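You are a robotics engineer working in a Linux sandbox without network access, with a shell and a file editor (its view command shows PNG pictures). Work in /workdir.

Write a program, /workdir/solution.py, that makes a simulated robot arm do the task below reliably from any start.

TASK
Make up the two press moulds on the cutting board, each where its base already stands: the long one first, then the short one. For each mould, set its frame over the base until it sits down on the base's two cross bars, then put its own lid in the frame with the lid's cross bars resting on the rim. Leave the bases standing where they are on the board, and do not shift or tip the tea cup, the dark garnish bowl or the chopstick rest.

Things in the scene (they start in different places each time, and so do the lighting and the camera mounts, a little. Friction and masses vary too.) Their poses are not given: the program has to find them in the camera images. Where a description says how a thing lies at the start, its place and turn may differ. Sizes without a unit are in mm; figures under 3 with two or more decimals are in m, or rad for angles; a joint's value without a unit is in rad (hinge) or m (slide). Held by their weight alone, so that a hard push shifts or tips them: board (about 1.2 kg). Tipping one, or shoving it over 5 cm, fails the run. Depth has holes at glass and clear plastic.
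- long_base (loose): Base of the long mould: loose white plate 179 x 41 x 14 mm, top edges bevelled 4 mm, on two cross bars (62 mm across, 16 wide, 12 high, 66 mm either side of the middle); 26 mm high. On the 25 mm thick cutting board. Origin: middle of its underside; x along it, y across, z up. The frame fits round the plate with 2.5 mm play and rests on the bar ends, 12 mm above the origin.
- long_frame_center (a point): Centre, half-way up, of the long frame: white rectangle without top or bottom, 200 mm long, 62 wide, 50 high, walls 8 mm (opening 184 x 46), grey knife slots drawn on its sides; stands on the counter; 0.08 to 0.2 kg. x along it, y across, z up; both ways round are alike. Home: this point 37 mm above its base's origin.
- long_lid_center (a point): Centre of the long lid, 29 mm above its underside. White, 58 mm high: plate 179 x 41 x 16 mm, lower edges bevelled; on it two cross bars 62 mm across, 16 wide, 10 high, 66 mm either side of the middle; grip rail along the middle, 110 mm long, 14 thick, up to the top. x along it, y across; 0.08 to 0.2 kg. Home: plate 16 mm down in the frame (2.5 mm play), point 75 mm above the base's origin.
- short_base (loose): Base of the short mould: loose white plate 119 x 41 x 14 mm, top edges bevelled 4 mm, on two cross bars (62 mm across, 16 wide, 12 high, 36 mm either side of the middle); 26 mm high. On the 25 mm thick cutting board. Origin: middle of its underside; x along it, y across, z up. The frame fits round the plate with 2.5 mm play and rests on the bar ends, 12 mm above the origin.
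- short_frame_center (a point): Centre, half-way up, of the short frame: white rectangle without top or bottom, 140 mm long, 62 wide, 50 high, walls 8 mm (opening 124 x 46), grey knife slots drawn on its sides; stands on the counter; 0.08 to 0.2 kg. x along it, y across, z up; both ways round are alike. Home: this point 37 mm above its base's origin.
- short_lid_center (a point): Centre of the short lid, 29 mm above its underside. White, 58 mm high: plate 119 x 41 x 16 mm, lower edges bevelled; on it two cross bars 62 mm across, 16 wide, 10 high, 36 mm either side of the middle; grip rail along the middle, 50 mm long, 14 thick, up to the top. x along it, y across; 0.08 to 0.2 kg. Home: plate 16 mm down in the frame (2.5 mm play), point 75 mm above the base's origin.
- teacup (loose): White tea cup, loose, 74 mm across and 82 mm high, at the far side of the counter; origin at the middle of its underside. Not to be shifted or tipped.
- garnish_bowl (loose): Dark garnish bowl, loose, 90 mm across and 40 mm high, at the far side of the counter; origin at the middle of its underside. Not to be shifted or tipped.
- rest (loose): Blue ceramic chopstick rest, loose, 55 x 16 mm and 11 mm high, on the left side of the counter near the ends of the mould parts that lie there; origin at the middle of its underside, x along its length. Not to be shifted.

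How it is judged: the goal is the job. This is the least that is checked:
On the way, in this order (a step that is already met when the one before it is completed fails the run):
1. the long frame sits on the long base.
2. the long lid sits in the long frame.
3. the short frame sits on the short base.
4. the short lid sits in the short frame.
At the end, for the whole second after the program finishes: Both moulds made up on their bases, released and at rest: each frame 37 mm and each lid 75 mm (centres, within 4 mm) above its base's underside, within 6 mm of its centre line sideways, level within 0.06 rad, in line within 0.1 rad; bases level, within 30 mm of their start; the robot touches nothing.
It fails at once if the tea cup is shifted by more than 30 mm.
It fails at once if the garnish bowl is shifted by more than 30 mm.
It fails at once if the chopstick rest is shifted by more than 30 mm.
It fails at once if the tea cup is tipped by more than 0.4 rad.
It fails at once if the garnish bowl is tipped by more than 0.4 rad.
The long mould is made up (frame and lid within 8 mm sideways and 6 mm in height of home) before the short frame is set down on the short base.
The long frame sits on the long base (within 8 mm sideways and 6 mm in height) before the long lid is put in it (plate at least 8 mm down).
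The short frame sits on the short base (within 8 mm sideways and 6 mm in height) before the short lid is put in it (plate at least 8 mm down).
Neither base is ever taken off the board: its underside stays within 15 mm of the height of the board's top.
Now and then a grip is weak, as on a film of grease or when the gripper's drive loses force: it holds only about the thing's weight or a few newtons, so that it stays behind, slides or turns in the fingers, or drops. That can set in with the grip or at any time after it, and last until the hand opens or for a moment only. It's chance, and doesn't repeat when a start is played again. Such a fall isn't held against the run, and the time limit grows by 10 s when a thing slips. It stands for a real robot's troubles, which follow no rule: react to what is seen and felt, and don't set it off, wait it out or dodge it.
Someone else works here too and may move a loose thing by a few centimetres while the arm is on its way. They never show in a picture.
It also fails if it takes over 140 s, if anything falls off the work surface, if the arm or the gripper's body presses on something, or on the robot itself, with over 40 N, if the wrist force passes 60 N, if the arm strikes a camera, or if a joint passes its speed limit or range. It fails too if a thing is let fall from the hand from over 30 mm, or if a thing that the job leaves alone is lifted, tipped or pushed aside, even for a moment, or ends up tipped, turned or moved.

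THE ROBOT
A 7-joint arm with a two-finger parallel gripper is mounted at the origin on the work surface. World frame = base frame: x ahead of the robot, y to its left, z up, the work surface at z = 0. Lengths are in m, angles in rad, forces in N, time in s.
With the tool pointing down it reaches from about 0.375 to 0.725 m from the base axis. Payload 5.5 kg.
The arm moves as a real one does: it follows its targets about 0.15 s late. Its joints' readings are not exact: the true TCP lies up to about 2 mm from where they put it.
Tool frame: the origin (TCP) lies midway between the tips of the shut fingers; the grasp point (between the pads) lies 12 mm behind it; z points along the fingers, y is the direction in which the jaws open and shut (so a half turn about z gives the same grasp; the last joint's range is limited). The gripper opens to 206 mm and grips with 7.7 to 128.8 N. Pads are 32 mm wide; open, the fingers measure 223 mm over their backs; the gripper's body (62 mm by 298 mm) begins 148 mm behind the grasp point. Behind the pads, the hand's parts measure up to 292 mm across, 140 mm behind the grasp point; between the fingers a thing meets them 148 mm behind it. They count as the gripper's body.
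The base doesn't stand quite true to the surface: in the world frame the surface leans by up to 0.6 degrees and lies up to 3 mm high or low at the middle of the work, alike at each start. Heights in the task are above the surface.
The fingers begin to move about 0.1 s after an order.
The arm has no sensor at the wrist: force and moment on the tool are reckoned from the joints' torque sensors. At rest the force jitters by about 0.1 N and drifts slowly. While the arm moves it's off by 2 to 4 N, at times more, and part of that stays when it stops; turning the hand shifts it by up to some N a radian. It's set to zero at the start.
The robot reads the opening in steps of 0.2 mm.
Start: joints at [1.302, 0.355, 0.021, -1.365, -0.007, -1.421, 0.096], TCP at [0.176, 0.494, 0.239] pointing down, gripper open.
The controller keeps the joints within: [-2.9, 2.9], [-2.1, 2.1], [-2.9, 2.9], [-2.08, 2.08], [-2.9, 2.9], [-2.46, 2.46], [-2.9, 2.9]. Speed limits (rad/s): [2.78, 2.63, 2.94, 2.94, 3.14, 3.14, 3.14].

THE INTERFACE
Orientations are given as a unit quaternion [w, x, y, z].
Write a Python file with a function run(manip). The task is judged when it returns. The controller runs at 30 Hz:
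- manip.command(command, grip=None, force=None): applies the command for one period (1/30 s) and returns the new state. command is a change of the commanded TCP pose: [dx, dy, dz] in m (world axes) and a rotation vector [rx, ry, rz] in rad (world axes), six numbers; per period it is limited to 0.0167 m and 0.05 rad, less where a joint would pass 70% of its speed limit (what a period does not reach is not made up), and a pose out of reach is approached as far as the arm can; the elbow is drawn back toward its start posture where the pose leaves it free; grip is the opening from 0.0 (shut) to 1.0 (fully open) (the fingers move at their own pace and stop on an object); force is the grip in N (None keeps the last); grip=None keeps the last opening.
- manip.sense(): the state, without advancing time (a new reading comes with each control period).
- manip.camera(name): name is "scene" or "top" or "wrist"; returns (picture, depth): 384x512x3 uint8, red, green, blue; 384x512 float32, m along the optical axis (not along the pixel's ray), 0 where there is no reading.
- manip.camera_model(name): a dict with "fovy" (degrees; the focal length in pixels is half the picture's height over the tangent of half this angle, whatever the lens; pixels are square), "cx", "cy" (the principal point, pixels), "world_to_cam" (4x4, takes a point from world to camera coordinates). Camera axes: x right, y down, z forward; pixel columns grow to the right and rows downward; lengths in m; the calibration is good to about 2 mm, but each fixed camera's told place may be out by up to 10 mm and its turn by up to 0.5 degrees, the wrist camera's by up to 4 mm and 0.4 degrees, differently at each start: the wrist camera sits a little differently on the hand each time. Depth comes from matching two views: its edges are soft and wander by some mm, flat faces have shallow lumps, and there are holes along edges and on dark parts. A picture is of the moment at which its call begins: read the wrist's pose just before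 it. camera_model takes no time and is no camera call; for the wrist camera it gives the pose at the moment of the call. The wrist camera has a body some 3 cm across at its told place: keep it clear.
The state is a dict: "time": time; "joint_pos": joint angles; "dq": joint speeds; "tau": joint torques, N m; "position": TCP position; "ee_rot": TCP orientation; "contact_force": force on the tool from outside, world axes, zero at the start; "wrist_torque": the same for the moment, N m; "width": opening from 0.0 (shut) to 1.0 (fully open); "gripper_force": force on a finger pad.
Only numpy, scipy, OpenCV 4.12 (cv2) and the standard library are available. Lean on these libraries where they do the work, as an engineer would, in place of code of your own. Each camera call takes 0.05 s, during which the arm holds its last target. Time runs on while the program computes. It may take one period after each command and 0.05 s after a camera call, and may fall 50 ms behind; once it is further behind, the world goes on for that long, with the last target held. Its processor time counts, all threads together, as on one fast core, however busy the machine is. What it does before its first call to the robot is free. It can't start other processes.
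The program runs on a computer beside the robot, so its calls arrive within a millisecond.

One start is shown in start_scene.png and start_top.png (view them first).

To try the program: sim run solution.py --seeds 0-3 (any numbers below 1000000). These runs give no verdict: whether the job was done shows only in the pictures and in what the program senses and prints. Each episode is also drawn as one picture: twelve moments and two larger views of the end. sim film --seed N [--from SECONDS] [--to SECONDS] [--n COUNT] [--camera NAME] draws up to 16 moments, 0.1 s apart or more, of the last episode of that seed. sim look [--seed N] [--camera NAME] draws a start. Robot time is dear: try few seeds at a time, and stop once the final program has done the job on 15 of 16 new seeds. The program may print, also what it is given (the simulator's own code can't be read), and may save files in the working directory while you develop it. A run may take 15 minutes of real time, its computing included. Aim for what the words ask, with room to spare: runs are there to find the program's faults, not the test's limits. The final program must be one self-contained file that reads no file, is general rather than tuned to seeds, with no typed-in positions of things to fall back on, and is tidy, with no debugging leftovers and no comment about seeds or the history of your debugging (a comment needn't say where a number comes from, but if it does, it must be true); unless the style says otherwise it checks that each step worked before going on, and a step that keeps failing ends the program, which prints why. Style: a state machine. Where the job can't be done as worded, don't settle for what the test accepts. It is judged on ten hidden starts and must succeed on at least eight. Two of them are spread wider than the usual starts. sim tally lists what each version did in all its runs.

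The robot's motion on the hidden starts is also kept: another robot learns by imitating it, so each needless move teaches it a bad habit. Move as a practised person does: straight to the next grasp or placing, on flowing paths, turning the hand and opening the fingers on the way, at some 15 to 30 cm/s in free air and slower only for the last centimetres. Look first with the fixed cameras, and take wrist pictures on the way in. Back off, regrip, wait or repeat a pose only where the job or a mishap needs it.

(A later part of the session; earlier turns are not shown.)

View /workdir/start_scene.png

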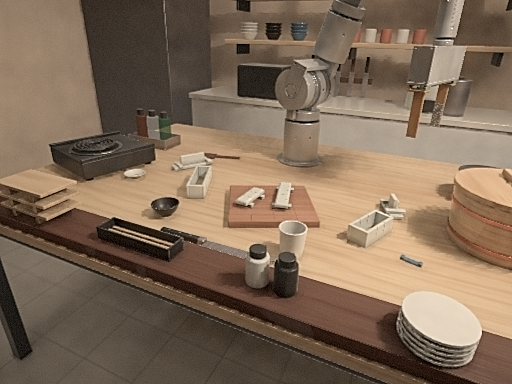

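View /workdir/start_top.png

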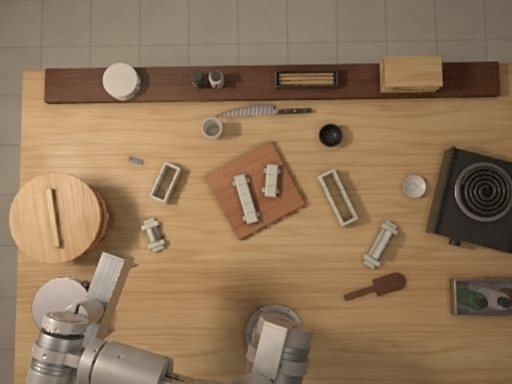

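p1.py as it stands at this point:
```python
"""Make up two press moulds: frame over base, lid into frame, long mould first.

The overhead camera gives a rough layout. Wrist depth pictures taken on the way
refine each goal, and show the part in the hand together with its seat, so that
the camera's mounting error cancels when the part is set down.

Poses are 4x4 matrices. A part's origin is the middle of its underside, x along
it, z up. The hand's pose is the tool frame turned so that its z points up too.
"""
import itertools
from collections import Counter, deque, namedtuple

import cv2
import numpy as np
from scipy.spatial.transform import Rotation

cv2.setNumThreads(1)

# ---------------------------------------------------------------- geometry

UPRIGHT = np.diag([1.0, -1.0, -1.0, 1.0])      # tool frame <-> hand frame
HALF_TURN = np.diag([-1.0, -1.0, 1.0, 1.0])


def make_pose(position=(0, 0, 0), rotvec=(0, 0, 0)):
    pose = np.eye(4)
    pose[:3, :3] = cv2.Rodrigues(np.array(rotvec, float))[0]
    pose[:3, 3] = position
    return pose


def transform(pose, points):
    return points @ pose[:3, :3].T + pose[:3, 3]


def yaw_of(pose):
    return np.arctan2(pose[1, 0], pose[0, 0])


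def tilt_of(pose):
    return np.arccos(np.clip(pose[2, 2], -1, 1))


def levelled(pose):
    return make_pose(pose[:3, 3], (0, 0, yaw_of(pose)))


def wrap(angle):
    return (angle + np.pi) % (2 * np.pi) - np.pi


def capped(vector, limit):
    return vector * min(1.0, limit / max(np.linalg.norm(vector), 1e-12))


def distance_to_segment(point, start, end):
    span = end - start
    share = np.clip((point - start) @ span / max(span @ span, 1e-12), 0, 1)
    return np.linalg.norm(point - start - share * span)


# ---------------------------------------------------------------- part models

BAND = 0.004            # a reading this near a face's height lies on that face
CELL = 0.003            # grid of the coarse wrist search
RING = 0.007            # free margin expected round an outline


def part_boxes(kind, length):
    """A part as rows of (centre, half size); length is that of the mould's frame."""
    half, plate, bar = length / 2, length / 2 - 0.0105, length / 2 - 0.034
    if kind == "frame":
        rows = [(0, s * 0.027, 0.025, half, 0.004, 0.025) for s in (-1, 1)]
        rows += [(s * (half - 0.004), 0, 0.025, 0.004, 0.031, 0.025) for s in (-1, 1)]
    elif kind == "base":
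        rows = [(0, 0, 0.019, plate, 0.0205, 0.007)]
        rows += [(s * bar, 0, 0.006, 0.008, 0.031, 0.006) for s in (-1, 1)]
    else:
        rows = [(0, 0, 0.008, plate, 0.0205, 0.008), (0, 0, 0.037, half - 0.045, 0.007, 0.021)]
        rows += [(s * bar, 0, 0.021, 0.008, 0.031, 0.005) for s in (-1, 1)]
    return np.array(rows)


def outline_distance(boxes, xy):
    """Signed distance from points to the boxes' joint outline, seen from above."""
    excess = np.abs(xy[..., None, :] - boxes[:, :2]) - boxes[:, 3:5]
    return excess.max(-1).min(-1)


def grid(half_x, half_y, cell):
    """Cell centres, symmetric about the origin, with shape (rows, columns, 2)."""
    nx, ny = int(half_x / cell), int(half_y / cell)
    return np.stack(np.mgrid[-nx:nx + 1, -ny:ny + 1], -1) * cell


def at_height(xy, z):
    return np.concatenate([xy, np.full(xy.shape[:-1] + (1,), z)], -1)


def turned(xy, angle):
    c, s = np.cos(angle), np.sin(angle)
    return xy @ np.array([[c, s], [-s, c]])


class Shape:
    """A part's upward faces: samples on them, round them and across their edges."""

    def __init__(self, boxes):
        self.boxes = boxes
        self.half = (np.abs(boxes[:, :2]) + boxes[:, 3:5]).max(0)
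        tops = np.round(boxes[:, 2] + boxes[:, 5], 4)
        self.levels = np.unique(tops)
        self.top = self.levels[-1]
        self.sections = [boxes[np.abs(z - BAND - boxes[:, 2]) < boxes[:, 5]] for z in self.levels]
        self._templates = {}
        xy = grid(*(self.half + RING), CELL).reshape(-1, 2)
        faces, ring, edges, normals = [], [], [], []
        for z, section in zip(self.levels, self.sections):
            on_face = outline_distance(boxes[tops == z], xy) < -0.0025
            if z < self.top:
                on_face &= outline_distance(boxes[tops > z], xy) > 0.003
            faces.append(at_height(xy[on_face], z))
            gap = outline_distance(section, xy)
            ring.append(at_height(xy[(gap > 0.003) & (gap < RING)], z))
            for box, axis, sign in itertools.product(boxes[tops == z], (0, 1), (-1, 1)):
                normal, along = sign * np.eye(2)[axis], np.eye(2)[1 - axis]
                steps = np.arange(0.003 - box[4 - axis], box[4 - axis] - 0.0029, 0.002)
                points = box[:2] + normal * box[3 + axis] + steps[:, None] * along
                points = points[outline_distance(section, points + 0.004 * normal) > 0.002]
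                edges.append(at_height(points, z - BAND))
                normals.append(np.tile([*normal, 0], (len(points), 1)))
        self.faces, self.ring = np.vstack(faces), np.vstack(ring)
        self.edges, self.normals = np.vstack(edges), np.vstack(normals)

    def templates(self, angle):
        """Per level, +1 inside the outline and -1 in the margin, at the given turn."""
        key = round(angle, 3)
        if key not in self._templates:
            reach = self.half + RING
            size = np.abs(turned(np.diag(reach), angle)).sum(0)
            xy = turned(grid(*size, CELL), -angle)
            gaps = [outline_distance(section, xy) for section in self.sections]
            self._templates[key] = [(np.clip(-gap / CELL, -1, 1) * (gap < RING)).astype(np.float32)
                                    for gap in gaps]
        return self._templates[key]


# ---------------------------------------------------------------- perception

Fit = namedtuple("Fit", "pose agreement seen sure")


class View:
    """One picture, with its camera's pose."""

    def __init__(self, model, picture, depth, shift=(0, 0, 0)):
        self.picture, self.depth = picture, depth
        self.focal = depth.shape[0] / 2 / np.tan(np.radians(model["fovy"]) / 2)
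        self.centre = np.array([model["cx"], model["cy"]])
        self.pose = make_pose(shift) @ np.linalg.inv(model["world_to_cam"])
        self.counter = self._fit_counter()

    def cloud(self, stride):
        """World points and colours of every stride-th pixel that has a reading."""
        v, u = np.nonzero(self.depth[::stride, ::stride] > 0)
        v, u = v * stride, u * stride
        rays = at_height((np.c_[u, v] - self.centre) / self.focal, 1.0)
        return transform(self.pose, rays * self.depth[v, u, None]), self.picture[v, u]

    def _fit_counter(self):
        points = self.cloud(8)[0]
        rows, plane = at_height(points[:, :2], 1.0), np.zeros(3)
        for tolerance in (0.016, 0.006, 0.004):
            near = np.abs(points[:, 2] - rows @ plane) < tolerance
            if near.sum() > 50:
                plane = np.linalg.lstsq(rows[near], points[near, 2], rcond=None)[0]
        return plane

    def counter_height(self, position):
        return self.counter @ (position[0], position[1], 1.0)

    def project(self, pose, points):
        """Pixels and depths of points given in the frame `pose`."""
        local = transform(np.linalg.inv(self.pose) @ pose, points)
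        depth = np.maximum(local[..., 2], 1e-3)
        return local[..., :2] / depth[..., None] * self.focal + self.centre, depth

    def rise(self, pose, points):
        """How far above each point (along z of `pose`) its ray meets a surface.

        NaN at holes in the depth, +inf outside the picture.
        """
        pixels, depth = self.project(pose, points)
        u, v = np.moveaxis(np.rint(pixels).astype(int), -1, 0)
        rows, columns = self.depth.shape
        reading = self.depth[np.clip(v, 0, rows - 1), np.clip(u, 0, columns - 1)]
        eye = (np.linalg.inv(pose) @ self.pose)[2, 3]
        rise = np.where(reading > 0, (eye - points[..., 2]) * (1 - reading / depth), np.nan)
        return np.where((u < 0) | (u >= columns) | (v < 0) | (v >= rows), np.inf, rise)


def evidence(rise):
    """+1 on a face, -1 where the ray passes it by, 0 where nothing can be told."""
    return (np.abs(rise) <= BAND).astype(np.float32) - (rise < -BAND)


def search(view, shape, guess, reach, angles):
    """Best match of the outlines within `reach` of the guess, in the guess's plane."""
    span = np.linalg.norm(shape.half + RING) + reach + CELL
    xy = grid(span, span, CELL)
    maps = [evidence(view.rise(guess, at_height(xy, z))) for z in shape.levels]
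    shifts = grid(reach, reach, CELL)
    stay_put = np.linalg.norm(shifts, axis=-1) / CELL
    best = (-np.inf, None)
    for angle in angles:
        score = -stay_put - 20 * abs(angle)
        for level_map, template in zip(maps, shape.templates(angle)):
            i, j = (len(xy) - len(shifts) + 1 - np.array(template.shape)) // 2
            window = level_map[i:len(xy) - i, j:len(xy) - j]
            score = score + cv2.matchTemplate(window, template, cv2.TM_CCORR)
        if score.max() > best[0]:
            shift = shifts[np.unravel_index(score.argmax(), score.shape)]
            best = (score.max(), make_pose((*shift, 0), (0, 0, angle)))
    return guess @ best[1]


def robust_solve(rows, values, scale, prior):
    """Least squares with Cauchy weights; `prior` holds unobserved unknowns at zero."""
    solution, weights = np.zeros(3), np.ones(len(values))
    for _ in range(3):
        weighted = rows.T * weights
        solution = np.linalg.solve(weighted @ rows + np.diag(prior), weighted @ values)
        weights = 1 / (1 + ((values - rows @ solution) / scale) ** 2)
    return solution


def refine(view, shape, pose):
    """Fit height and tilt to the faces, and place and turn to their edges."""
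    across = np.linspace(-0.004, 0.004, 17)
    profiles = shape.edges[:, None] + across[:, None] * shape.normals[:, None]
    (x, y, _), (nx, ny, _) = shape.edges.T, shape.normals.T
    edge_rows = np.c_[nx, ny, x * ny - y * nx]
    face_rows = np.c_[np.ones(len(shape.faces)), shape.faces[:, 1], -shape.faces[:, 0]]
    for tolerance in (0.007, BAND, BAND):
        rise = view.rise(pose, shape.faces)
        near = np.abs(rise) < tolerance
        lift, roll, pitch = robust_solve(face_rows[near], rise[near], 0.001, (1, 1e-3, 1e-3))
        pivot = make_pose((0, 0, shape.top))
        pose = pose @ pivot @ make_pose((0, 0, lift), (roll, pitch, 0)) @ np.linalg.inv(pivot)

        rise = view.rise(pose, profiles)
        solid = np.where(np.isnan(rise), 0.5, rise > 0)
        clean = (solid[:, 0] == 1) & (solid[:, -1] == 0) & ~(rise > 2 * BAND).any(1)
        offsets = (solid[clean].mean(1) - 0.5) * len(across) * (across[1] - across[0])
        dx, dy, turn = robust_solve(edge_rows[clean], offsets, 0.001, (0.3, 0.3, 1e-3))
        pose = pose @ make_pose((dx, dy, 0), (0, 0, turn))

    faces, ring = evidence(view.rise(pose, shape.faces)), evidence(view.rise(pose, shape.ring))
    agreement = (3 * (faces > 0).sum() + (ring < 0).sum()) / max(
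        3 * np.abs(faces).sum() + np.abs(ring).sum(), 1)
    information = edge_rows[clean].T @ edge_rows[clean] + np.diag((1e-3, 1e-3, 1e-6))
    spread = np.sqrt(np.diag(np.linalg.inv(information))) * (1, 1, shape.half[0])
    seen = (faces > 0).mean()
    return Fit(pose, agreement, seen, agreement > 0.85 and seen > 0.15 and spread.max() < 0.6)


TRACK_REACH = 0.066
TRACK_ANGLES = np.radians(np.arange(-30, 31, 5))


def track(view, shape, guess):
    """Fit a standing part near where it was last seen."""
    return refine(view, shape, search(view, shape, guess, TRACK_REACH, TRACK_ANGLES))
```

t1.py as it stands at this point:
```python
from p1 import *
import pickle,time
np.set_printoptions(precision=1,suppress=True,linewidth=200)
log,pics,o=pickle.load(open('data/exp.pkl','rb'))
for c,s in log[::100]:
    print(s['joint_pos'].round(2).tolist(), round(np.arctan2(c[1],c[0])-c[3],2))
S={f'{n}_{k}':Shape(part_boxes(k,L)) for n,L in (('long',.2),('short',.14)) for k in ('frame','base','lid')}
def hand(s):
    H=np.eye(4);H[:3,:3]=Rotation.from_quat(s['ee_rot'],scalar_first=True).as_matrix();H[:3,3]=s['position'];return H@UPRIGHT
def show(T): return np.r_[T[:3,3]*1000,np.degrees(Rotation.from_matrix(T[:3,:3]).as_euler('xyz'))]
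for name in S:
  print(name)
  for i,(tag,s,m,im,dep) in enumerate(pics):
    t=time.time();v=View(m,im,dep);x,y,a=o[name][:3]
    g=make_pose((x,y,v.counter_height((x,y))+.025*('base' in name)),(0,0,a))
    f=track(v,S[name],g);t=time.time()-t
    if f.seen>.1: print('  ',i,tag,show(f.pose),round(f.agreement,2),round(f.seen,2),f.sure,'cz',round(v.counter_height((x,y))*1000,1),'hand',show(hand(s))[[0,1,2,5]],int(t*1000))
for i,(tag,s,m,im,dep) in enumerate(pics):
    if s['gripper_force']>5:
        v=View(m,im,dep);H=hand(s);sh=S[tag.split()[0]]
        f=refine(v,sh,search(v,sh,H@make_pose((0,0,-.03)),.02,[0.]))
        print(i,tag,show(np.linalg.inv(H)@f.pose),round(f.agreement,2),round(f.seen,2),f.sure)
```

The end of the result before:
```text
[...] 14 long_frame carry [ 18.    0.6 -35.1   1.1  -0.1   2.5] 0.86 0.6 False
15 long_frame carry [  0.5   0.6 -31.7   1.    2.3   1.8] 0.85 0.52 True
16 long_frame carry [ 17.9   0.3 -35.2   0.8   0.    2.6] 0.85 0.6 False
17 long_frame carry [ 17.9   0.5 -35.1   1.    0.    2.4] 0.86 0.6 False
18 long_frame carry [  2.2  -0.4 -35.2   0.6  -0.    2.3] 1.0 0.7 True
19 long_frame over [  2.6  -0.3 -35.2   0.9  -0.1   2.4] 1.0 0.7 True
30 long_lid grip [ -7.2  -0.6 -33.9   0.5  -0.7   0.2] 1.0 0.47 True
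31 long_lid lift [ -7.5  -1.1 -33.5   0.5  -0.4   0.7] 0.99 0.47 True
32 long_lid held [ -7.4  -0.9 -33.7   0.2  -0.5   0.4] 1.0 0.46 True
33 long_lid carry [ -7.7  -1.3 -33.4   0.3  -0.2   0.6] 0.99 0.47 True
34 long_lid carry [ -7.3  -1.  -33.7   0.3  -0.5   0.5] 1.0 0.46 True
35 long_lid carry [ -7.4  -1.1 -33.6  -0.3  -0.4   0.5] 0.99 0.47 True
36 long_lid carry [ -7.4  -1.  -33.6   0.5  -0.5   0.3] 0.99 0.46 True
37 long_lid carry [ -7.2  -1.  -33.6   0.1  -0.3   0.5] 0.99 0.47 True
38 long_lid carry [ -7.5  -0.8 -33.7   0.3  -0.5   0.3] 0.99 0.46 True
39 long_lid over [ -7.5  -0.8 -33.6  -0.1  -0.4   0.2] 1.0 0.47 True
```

```bash
cd /workdir; python3 - <<'E'
s=open('p1.py').read()
s=s.replace('''    def __init__(self, boxes):
        self.boxes = boxes''','''    def __init__(self, boxes, bevel=0.0):
        self.boxes = boxes''')
s=s.replace("faces, ring, edges, normals = [], [], [], []","faces, ring, edges, normals, cuts = [], [], [], [], []")
s=s.replace('''                edges.append(at_height(points, z - BAND))
''','''                edges.append(at_height(points, z - bevel * (z == self.top)))
                cuts.append(np.full(len(points), z - min(box[5] + bevel / 2, 0.014)))
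''')
s=s.replace('''        self.edges, self.normals = np.vstack(edges), np.vstack(normals)
''','''        self.edges, self.normals = np.vstack(edges), np.vstack(normals)
        self.cuts = np.concatenate(cuts)    # height that divides solid from free at each edge
''')
a=s.index("def refine(");b=s.index("TRACK_REACH =")
s=s[:a]+'''def edge_offsets(view, shape, pose):
    """Per edge sample: how far out the edge is seen, whether it is in view, whether found."""
    eye = (np.linalg.inv(pose) @ view.pose)[:3, 3]
    points = shape.edges.copy()
    wall_in_view = ((eye - points) * shape.normals).sum(1) > 0
    points[wall_in_view, 2] = shape.cuts[wall_in_view]
    profiles = points[:, None] + PROFILE[:, None] * shape.normals[:, None]
    heights = view.rise(pose, profiles) + points[:, 2:]
    solid = np.where(np.isnan(heights), 0.5, heights > shape.cuts[:, None])
    in_view = ~(heights > shape.edges[:, 2:] + 2 * BAND).any(1)
    found = in_view & (solid[:, 0] > 0) & (solid[:, -1] < 1) & (np.ptp(solid, axis=1) == 1)
    return (solid - 0.5).sum(1) * (PROFILE[1] - PROFILE[0]), in_view, found


def refine(view, shape, pose):
    """Fit height and tilt to the faces, and place and turn to their edges."""
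    (x, y, _), (nx, ny, _) = shape.edges.T, shape.normals.T
    edge_rows = np.c_[nx, ny, x * ny - y * nx]
    face_rows = np.c_[np.ones(len(shape.faces)), shape.faces[:, 1], -shape.faces[:, 0]]
    pivot = make_pose((0, 0, shape.top))
    for tolerance in (0.007, BAND, BAND):
        rise = view.rise(pose, shape.faces)
        near = np.abs(rise) < tolerance
        lift, roll, pitch = robust_solve(face_rows[near], rise[near], 0.001, (1, 1e-3, 1e-3))
        pose = pose @ pivot @ make_pose((0, 0, lift), (roll, pitch, 0)) @ np.linalg.inv(pivot)
        offsets, in_view, found = edge_offsets(view, shape, pose)
        dx, dy, turn = robust_solve(edge_rows[found], offsets[found], 0.001, (0.3, 0.3, 1e-3))
        pose = pose @ make_pose((dx, dy, 0), (0, 0, turn))

    faces = evidence(view.rise(pose, shape.faces))
    close = found & (np.abs(offsets) < 0.002)
    agreement = min((faces > 0).sum() / max(np.abs(faces).sum(), 1),
                    *(close[side].sum() / max(in_view[side].sum(), 1) for side in (nx != 0, ny != 0)))
    information = edge_rows[close].T @ edge_rows[close] + np.diag((1e-3, 1e-3, 1e-6))
    spread = np.sqrt(np.diag(np.linalg.inv(information))) * (1, 1, shape.half[0])
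    seen = (faces > 0).mean()
    global DBG; DBG=[np.mean(offsets[found&k])*1000 if (found&k).any() else np.nan for k in (nx>0,nx<0,ny>0,ny<0)]+[spread.max()]
    return Fit(pose, agreement, seen, agreement > 0.65 and seen > 0.15 and spread.max() < 0.6)


'''+s[b:]
s=s.replace("RING = 0.007 ","PROFILE = np.linspace(-0.004, 0.004, 17)       # samples across an edge\nRING = 0.007 ")
s=s.replace('''            self._templates[key] = [(np.clip(-gap / CELL, -1, 1) * (gap < RING)).astype(np.float32)
                                    for gap in gaps]''','''            weight = np.where(np.abs(xy[..., 0]) > self.half[0] - 2 * RING, 3, 1)   # ends fix x
            self._templates[key] = [
                (np.clip(-gap / CELL, -1, 1) * (gap < RING) * weight).astype(np.float32)
                for gap in gaps]''')
open('p1.py','w').write(s)
s=open('t1.py').read()
s=s.replace("Shape(part_boxes(k,L))","Shape(part_boxes(k,L),.004*(k=='base'))").replace("from p1 import *","from p1 import *\nimport p1").replace("'cz',round(v.counter_height((x,y))*1000,1)","np.array(p1.DBG)").replace("round(f.seen,2),f.sure)\n","round(f.seen,2),f.sure,np.array(p1.DBG))\n").replace("for name in S:","for name in list(S)[:5]:")
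open('t1.py','w').write(s)
E
OMP_NUM_THREADS=1 python3 t1.py
```

```text
[1.3, 0.36, 0.02, -1.37, -0.01, -1.42, 0.1] 0.0
[-0.16, 0.39, -0.51, -1.57, 0.2, -1.23, 0.6] 0.67
[-0.37, 0.48, -0.23, -1.85, 0.15, -0.82, 0.64] 0.67
[-0.34, 0.3, -0.1, -1.76, 0.03, -1.08, 0.61] 0.49
[-0.21, 0.34, -0.22, -1.73, 0.08, -1.08, 0.53] 0.57
[-0.39, 0.47, -0.19, -1.87, 0.12, -0.81, 0.66] 0.67
[-0.01, 0.46, 0.2, -1.35, -0.09, -1.34, 0.68] 0.51
[0.6, 0.79, 0.27, -1.01, -0.2, -1.37, 0.58] 0.4
[0.64, 0.79, 0.2, -0.94, -0.14, -1.41, 0.54] 0.4
[0.2, 0.32, -0.13, -1.75, 0.05, -1.08, 0.06] 0.0
[0.65, 0.85, 0.17, -1.06, -0.14, -1.25, 0.54] 0.4
[0.61, 0.78, 0.22, -0.81, -0.15, -1.57, 0.52] 0.36
[-0.01, 0.81, 0.28, -0.54, -0.2, -1.8, 0.13] 0.0
long_frame
   1 long_frame [ 357.3 -274.2   -7.    -1.1   -0.1  108.3] 0.94 0.66 True [-0.3 -0.2 -0.1 -0.1  0.2] hand [474.8  91.1 207.2 -10.5] 18
   2 long_frame [ 356.  -272.7   -6.5   -0.9   -0.   108.2] 0.94 1.0 True [ 0.3  0.  -0.2 -0.2  0.1] hand [460.1 -85.8 195.6 -39.5] 18
   3 long_frame [ 355.2 -270.7   -6.    -0.6    0.   108.3] 0.99 0.88 True [0.  0.  0.  0.1 0.1] hand [ 407.8 -204.7  186.6  -61.3] 17
   4 long_frame [ 355.2 -269.6   -5.7   -0.8    0.   108.4] 0.99 0.99 True [-0.1 -0.1 -0.3 -0.3  0.1] hand [ 367.8 -257.8  180.1  -73. ] 17
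   5 long_frame still [ 355.4 -269.7   -6.    -0.9    0.1  108.2] 0.99 0.99 True [-0.  -0.1 -0.2 -0.2  0.1] hand [ 360.5 -267.3  180.4  -75. ] 18
   6 long_frame [ 355.5 -269.8   -5.8   -1.     0.1  108.3] 0.98 0.87 True [-0.1 -0.1 -0.2 -0.2  0.1] hand [ 358.3 -269.3  120.9  -75. ] 18
   7 long_frame still [ 355.2 -269.8   -5.8   -0.7    0.1  108.2] 0.99 0.84 True [-0.1  0.  -0.2 -0.2  0.1] hand [ 360.  -266.7   98.6  -75. ] 16
   8 long_frame [ 355.1 -269.5   -5.7   -0.9    0.   108.2] 0.98 0.73 True [-0.3 -0.2 -0.2 -0.2  0.1] hand [ 358.4 -268.7   47.   -74.9] 17
   9 long_frame still [ 355.1 -269.9   -5.8   -0.8   -0.   108.2] 1.0 0.69 True [-0.1 -0.1 -0.1 -0.1  0.1] hand [ 360.7 -267.4   30.6  -74.9] 17
   10 long_frame grip [ 360.2 -269.1   -5.8   -0.9    0.   107.2] 0.97 0.71 True [-0.1 -0.1 -0.1 -0.1  0.1] hand [ 359.8 -266.9   29.3  -75. ] 18
   20 long_lid [ 361.4 -271.6   -7.    -1.2   -0.   107.1] 0.92 0.96 True [-0.1 -0.  -0.2 -0.2  0.1] hand [ 528.  -100.7  180.5  -43.8] 16
   21 long_lid [ 412.1 -257.5   -7.8    0.8   -0.1  107.2] 0.09 0.32 False [ 0.2  2.8 -0.2 -0.1  0.4] hand [589.3  50.1 180.6 -24.9] 16
   37 long_lid carry [ 409.  -247.2   -6.3    0.5   -0.3  107.3] 0.01 0.25 False [ nan -0.9  0.4 -0.   1. ] hand [468.2  19.9 130.8   1. ] 16
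   38 long_lid carry [ 399.3 -216.7   -6.     0.6   -0.5  107.1] 0.0 0.3 False [ nan  nan  0.   0.  31.6] hand [454.9   3.5 130.5   0.2] 15
   39 long_lid over [ 412.4 -258.6   -6.4    0.5   -0.3  107.2] 0.05 0.41 False [ 0.5  nan  0.1 -0.   0.4] hand [452.   -0.3 130.5  -0.1] 12
long_base
   0 long_frame [447.6  -6.4  19.2   0.6  -0.1  -0.1] 0.85 0.73 True [ 0.3  0.3 -0.1  0.2  0.2] hand [417.1 274.7 219.4  20.1] 26
   1 long_frame [444.4  -5.6  19.8   0.1  -0.4   0.1] 0.8 0.58 True [ 0.3  0.4 -0.3 -0.3  0.2] hand [474.8  91.1 207.2 -10.5] 18
   2 long_frame [442.4  -3.2  20.3   0.2  -0.4  -0.1] 0.72 0.92 True [ 0.  -0.1 -0.4 -0.4  0.2] hand [460.1 -85.8 195.6 -39.5] 18
   14 long_frame carry [441.9  -2.5  21.3  -0.   -0.    0. ] 0.76 0.39 True [ 0.2 -0.2 -0.3  0.1  0.5] hand [ 421.6 -153.7  130.5  -40.8] 18
   15 long_frame carry [442.1  -4.5  20.8   0.6  -0.3   0.9] 0.88 0.51 True [ 0.2  0.  -0.1 -0.   0.3] hand [438.5 -99.7 130.5 -26.1] 18
   16 long_frame carry [442.5  -4.5  20.6   0.7  -0.3  -0.3] 0.77 0.32 True [ 0.2  0.3 -0.2 -0.1  0.2] hand [447.8 -51.8 130.5 -13.4] 17
   17 long_frame carry [443.2  -5.3  20.3   0.2  -0.3   0. ] 0.78 0.94 True [ 0.3  0.7  nan -0.1  0.2] hand [451.3 -18.3 130.4  -4.7] 17
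   18 long_frame carry [443.8  -5.9  20.2  -0.   -0.3  -0.3] 0.85 0.95 True [ 0.3  0.5  0.  -1.2  0.2] hand [452.   -1.  130.4  -0.5] 17
   19 long_frame over [443.7  -6.1  20.2   0.   -0.3   0. ] 0.65 0.93 False [-0.1  0.2  0.   nan  0.2] hand [452.7  -0.3 131.4   0. ] 17
   20 long_lid [442.9  -3.2  20.2   0.4  -0.4   0.1] 0.72 0.42 True [0.4 0.3 0.  0.  0.4] hand [ 528.  -100.7  180.5  -43.8] 18
   21 long_lid [444.2  -4.2  20.1   0.4   0.2  -0.9] 0.88 0.14 False [-0.  -0.9  nan  0.   0.5] hand [589.3  50.1 180.6 -24.9] 18
   22 long_lid [445.1  -6.7  19.4   0.3   0.4  -0.2] 0.84 0.3 False [0.2 0.8 0.6 0.4 0.6] hand [604.7 217.3 180.6  -6.9] 17
   23 long_lid [446.1  -6.5  19.4  -0.5   0.7  -1.2] 0.77 0.18 False [0.3 1.  0.1 0.  1. ] hand [583.8 350.5 180.4   6.6] 17
   34 long_lid carry [445.7  -7.7  20.2   0.5   0.5   0.5] 0.82 0.26 False [-0.1 -0.1  0.2 -0.   0.7] hand [552.2 208.4 131.    8.3] 16
   35 long_lid carry [444.9  -6.4  19.8   0.5  -0.2  -0.4] 0.87 0.46 True [-0.1 -0.7  0.2  0.3  0.4] hand [525.9 123.2 131.    5.3] 18
   36 long_lid carry [444.3  -6.2  19.9   0.8  -0.3  -0.2] 0.88 0.62 True [ 0.2  0.7 -0.3 -0.3  0.2] hand [493.3  57.8 131.    2.7] 18
   37 long_lid carry [480.4  -5.3  20.4   1.3  -0.3  -0.1] 0.02 0.39 False [-1.7  nan  nan -0.2  1. ] hand [468.2  19.9 130.8   1. ] 17
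long_lid
   0 long_frame [545.  436.1  -4.2   0.4  -0.4  17.4] 0.94 0.8 True [-0.1  0.  -0.6 -0.2  0.1] hand [417.1 274.7 219.4  20.1] 36
   1 long_frame [542.4 437.2  -3.   -0.   -0.3  17.8] 0.79 0.69 True [-0.1 -0.  -0.7 -0.9  0.2] hand [474.8  91.1 207.2 -10.5] 26
   22 long_lid [544.  435.4  -3.3  -0.3  -0.4  17.5] 0.84 0.46 True [-0.1  0.3 -0.9 -0.6  0.3] hand [604.7 217.3 180.6  -6.9] 26
   23 long_lid [545.2 435.   -4.    0.7  -0.4  16.9] 0.91 0.64 True [-0.  -0.  -0.6  0.1  0.2] hand [583.8 350.5 180.4   6.6] 26
   24 long_lid [545.8 434.7  -4.4   0.9  -0.5  17.2] 0.89 0.85 True [-0.3 -0.3 -0.3 -0.   0.1] hand [562.7 416.9 180.7  13.4] 28
   25 long_lid still [546.1 434.3  -4.5  -0.2  -0.3  17.1] 0.9 0.9 True [ 0.1  0.1  0.1 -0.   0.1] hand [556.7 431.7 180.5  15. ] 25
   26 long_lid [546.3 434.3  -4.3   0.5  -0.3  17.2] 0.97 0.86 True [-0.1 -0.2  0.1  0.1  0.1] hand [554.9 430.7 118.3  15. ] 28
   27 long_lid still [546.4 434.1  -4.4   0.3  -0.3  17.4] 0.93 0.85 True [-0.1 -0.   0.2 -0.   0.1] hand [555.5 431.8 100.1  15. ] 29
   28 long_lid [546.7 433.9  -4.2   0.5  -0.3  17.3] 0.96 0.67 True [-0.1 -0.2 -0.1 -0.   0.1] hand [555.3 431.6  45.3  15. ] 26
   29 long_lid still [546.7 434.2  -4.1   0.9  -0.2  17.3] 0.99 0.65 True [ 0.  -0.1 -0.2  0.2  0.2] hand [556.2 432.3  30.8  15. ] 27
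   30 long_lid grip [549.6 429.9  -3.4   0.4  -0.6  15. ] 0.94 0.47 True [-0.2 -0.  -0.4 -0.1  0.3] hand [556.4 432.6  30.4  15. ] 27
short_frame
   0 long_frame [383.2 279.1  -5.6   0.3   0.3 178.2] 0.95 1.0 True [-0.5 -0.2 -0.3 -0.3  0.1] hand [417.1 274.7 219.4  20.1] 17
   17 long_frame carry [380.1 280.8  -4.2  -0.3   1.1 178. ] 0.88 0.35 True [-0.2 -0.3 -0.3 -0.3  0.4] hand [451.3 -18.3 130.4  -4.7] 9
   18 long_frame carry [380.6 280.8  -3.9  -0.2   0.4 177.8] 0.91 0.56 True [ 0.5  0.2 -0.1 -0.2  0.3] hand [452.   -1.  130.4  -0.5] 9
   19 long_frame over [380.2 281.1  -4.   -0.5   0.2 177.7] 0.87 0.55 True [ 0.4 -0.1  0.2 -0.   0.3] hand [452.7  -0.3 131.4   0. ] 9
   35 long_lid carry [381.  279.   -4.4   0.1   0.2 177.9] 0.73 0.2 False [ 0.   0.1 -0.4  0.2  0.6] hand [525.9 123.2 131.    5.3] 9
   36 long_lid carry [380.7 279.8  -4.9  -0.2   1.  177.7] 0.87 0.42 True [0.2 0.2 0.1 0.1 0.3] hand [493.3  57.8 131.    2.7] 9
   37 long_lid carry [379.7 279.7  -3.9   0.2   0.3 177.9] 0.85 0.56 True [ 0.5 -0.  -0.2 -0.2  0.2] hand [468.2  19.9 130.8   1. ] 9
   38 long_lid carry [380.2 280.2  -4.2  -0.1   0.5 178. ] 0.91 0.62 True [ 0.  -0.  -0.3 -0.1  0.2] hand [454.9   3.5 130.5   0.2] 9
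   39 long_lid over [380.  280.3  -3.8   0.1   0.1 178.1] 0.89 0.63 True [ 0.5 -0.1 -0.2 -0.4  0.2] hand [452.   -0.3 130.5  -0.1] 9
short_base
   0 long_frame [499.7 132.4  19.9   0.1   0.1 173.8] 0.78 0.97 True [-0.5 -0.2 -0.4 -0.6  0.1] hand [417.1 274.7 219.4  20.1] 18
   1 long_frame [497.1 134.2  20.5  -0.3   0.6 174. ] 0.85 0.98 True [ 0.4  0.3 -0.3 -0.5  0.1] hand [474.8  91.1 207.2 -10.5] 15
   2 long_frame [494.8 135.9  21.2  -0.5   0.2 173.5] 0.9 0.1 False [ nan  0.1 -0.   0.5  0.3] hand [460.1 -85.8 195.6 -39.5] 16
   15 long_frame carry [495.4 135.6  21.7  -0.1   0.4 173.9] 0.74 0.68 True [ 0.9  0.2 -0.2  0.3  0.2] hand [438.5 -99.7 130.5 -26.1] 12
   16 long_frame carry [495.6 134.6  21.3   0.3   0.4 173.5] 0.83 0.97 True [-0.1  0.1 -0.1  0.1  0.2] hand [447.8 -51.8 130.5 -13.4] 13
   17 long_frame carry [496.  134.1  21.2  -0.2   0.3 173.4] 0.88 0.95 True [-0.  -0.2 -0.2 -0.1  0.1] hand [451.3 -18.3 130.4  -4.7] 14
   18 long_frame carry [496.3 134.   21.1  -0.1   0.2 173.6] 0.82 0.97 True [ 0.2  0.3 -0.3 -0.1  0.1] hand [452.   -1.  130.4  -0.5] 13
   19 long_frame over [496.5 134.   21.   -0.4   0.3 174.1] 0.83 0.96 True [ 0.4  0.1  0.  -0.1  0.1] hand [452.7  -0.3 131.4   0. ] 13
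   21 long_lid [496.3 134.5  20.7  -1.    0.  173.7] 0.82 0.5 True [1.1 0.2 0.1 0.1 0.3] hand [589.3  50.1 180.6 -24.9] 13
   22 long_lid [497.9 133.9  20.4   0.5  -0.5 171.8] 0.87 0.21 True [-1.  -0.2 -0.  -0.5  0.5] hand [604.7 217.3 180.6  -6.9] 12
   23 long_lid [498.6 131.4  19.6   0.2  -0.5 174.3] 0.82 0.36 True [ 0.8  0.2  0.1 -0.1  0.5] hand [583.8 350.5 180.4   6.6] 12
   24 long_lid [499.3 133.6  19.8   0.   -0.9 170. ] 0.85 0.35 True [ 0.8  0.  -0.1  0.1  0.6] hand [562.7 416.9 180.7  13.4] 12
   25 long_lid still [499.3 132.   19.4  -0.5  -0.7 172.6] 0.79 0.36 False [ 1.   0.3  0.1 -0.4  0.6] hand [556.7 431.7 180.5  15. ] 13
   26 long_lid [500.4 131.9  20.4   0.7  -1.7 172.1] 0.76 0.15 False [ 1.8  0.2 -0.1  0.   0.7] hand [554.9 430.7 118.3  15. ] 12
   32 long_lid held [500.  131.4  20.4  -1.   -1.7 172.8] 0.8 0.17 False [ 1.2  0.2  0.9 -0.3  0.7] hand [555.3 432.6 129.5  15. ] 13
   33 long_lid carry [498.4 131.3  19.8  -0.2   0.1 173.7] 0.88 0.49 True [ 0.5  0.1  0.  -0.   0.4] hand [563.4 296.3 130.6  11.1] 14
   34 long_lid carry [498.4 131.2  20.   -0.2   0.5 174.5] 0.79 0.56 True [ 0.9  0.  -0.3 -0.2  0.3] hand [552.2 208.4 131.    8.3] 22
   36 long_lid carry [497.  132.9  20.7  -0.6   0.3 173.8] 0.88 0.97 True [ 0.1  0.1 -0.2 -0.2  0.2] hand [493.3  57.8 131.    2.7] 13
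   37 long_lid carry [496.3 133.4  20.9  -0.5   0.2 173.7] 0.84 0.96 True [0.1 0.3 0.1 0.  0.1] hand [468.2  19.9 130.8   1. ] 13
   38 long_lid carry [496.3 133.8  20.9  -0.2   0.1 173.7] 0.83 0.97 True [ 0.2  0.2 -0.1  0.1  0.1] hand [454.9   3.5 130.5   0.2] 13
   39 long_lid over [496.4 133.7  21.   -0.2   0.1 173.8] 0.88 0.96 True [ 0.2  0.2 -0.3 -0.2  0.1] hand [452.   -0.3 130.5  -0.1] 13
10 long_frame grip [  2.3  -0.1 -35.1   1.   -0.2   2.3] 0.98 0.71 True [-0.1 -0.1 -0.1 -0.1  0.1]
11 long_frame lift [  2.1  -0.  -35.1   1.1  -0.2   2.3] 0.97 0.7 True [-0.   0.2 -0.1 -0.1  0.1]
12 long_frame held [  1.8  -0.3 -35.    1.1  -0.    2.5] 0.97 0.7 True [ 0.1 -0.1 -0.2 -0.1  0.1]
13 long_frame carry [  2.1  -0.4 -35.2   0.9  -0.1   2.3] 0.97 0.7 True [-0.2 -0.2 -0.1 -0.1  0.1]
14 long_frame carry [  2.   -0.1 -35.1   1.   -0.3   2.3] 0.96 0.7 True [-0.1  0.1 -0.2 -0.2  0.1]
15 long_frame carry [  2.   -0.4 -34.7   0.9   0.2   2.4] 0.94 0.68 True [-0.2  0.4 -0.7  0.4  0.1]
16 long_frame carry [  2.   -0.4 -35.2   0.9  -0.    2.4] 0.98 0.71 True [-0.1 -0.2 -0.1 -0.3  0.1]
17 long_frame carry [  1.9  -0.3 -35.    0.8   0.1   2.2] 0.97 0.7 True [-0.2 -0.1 -0.1 -0.1  0.1]
18 long_frame carry [  2.2  -0.3 -35.2   0.8  -0.1   2.2] 0.97 0.7 True [-0.   0.  -0.1 -0.1  0.1]
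19 long_frame over [  2.3  -0.4 -35.2   0.8  -0.2   2.2] 0.96 0.7 True [-0.   0.2 -0.2 -0.1  0.1]
30 long_lid grip [ -7.1  -0.7 -33.8   0.4  -0.6  -0.1] 0.94 0.47 True [-0.1 -0.  -0.4 -0.2  0.3]
31 long_lid lift [ -7.4  -0.6 -33.5   1.   -0.3   0.3] 0.94 0.47 True [-0.2  0.  -0.7 -0.3  0.3]
32 long_lid held [ -7.1  -0.9 -33.8  -0.1  -0.5  -0.2] 0.91 0.46 True [-0.1 -0.2 -0.5 -0.8  0.3]
33 long_lid carry [ -7.4  -1.  -33.5   0.5  -0.3   0.2] 0.94 0.46 True [-0.2 -0.1 -0.5 -0.2  0.3]
34 long_lid carry [ -7.2  -0.8 -33.7   0.5  -0.5   0.2] 0.93 0.46 True [ 0.1 -0.2 -0.4 -0.4  0.4]
35 long_lid carry [ -7.1  -0.8 -33.6   0.3  -0.3   0.1] 0.93 0.47 True [-0.  -0.1 -0.6 -0.3  0.3]
36 long_lid carry [ -7.3  -0.9 -33.6   0.6  -0.5   0. ] 0.93 0.46 True [-0.  -0.3 -0.7 -0.3  0.4]
37 long_lid carry [ -7.1  -0.7 -33.6   0.6  -0.4   0.2] 0.92 0.47 True [ 0.  -0.5 -0.5 -0.3  0.4]
38 long_lid carry [ -7.1  -0.5 -33.7   0.8  -0.5  -0.1] 0.89 0.47 True [-0.1 -0.1 -0.6 -0.4  0.4]
39 long_lid over [ -7.3  -0.9 -33.6   0.   -0.4  -0.1] 0.92 0.47 True [-0.1 -0.1 -0.4 -0.3  0.4]
```

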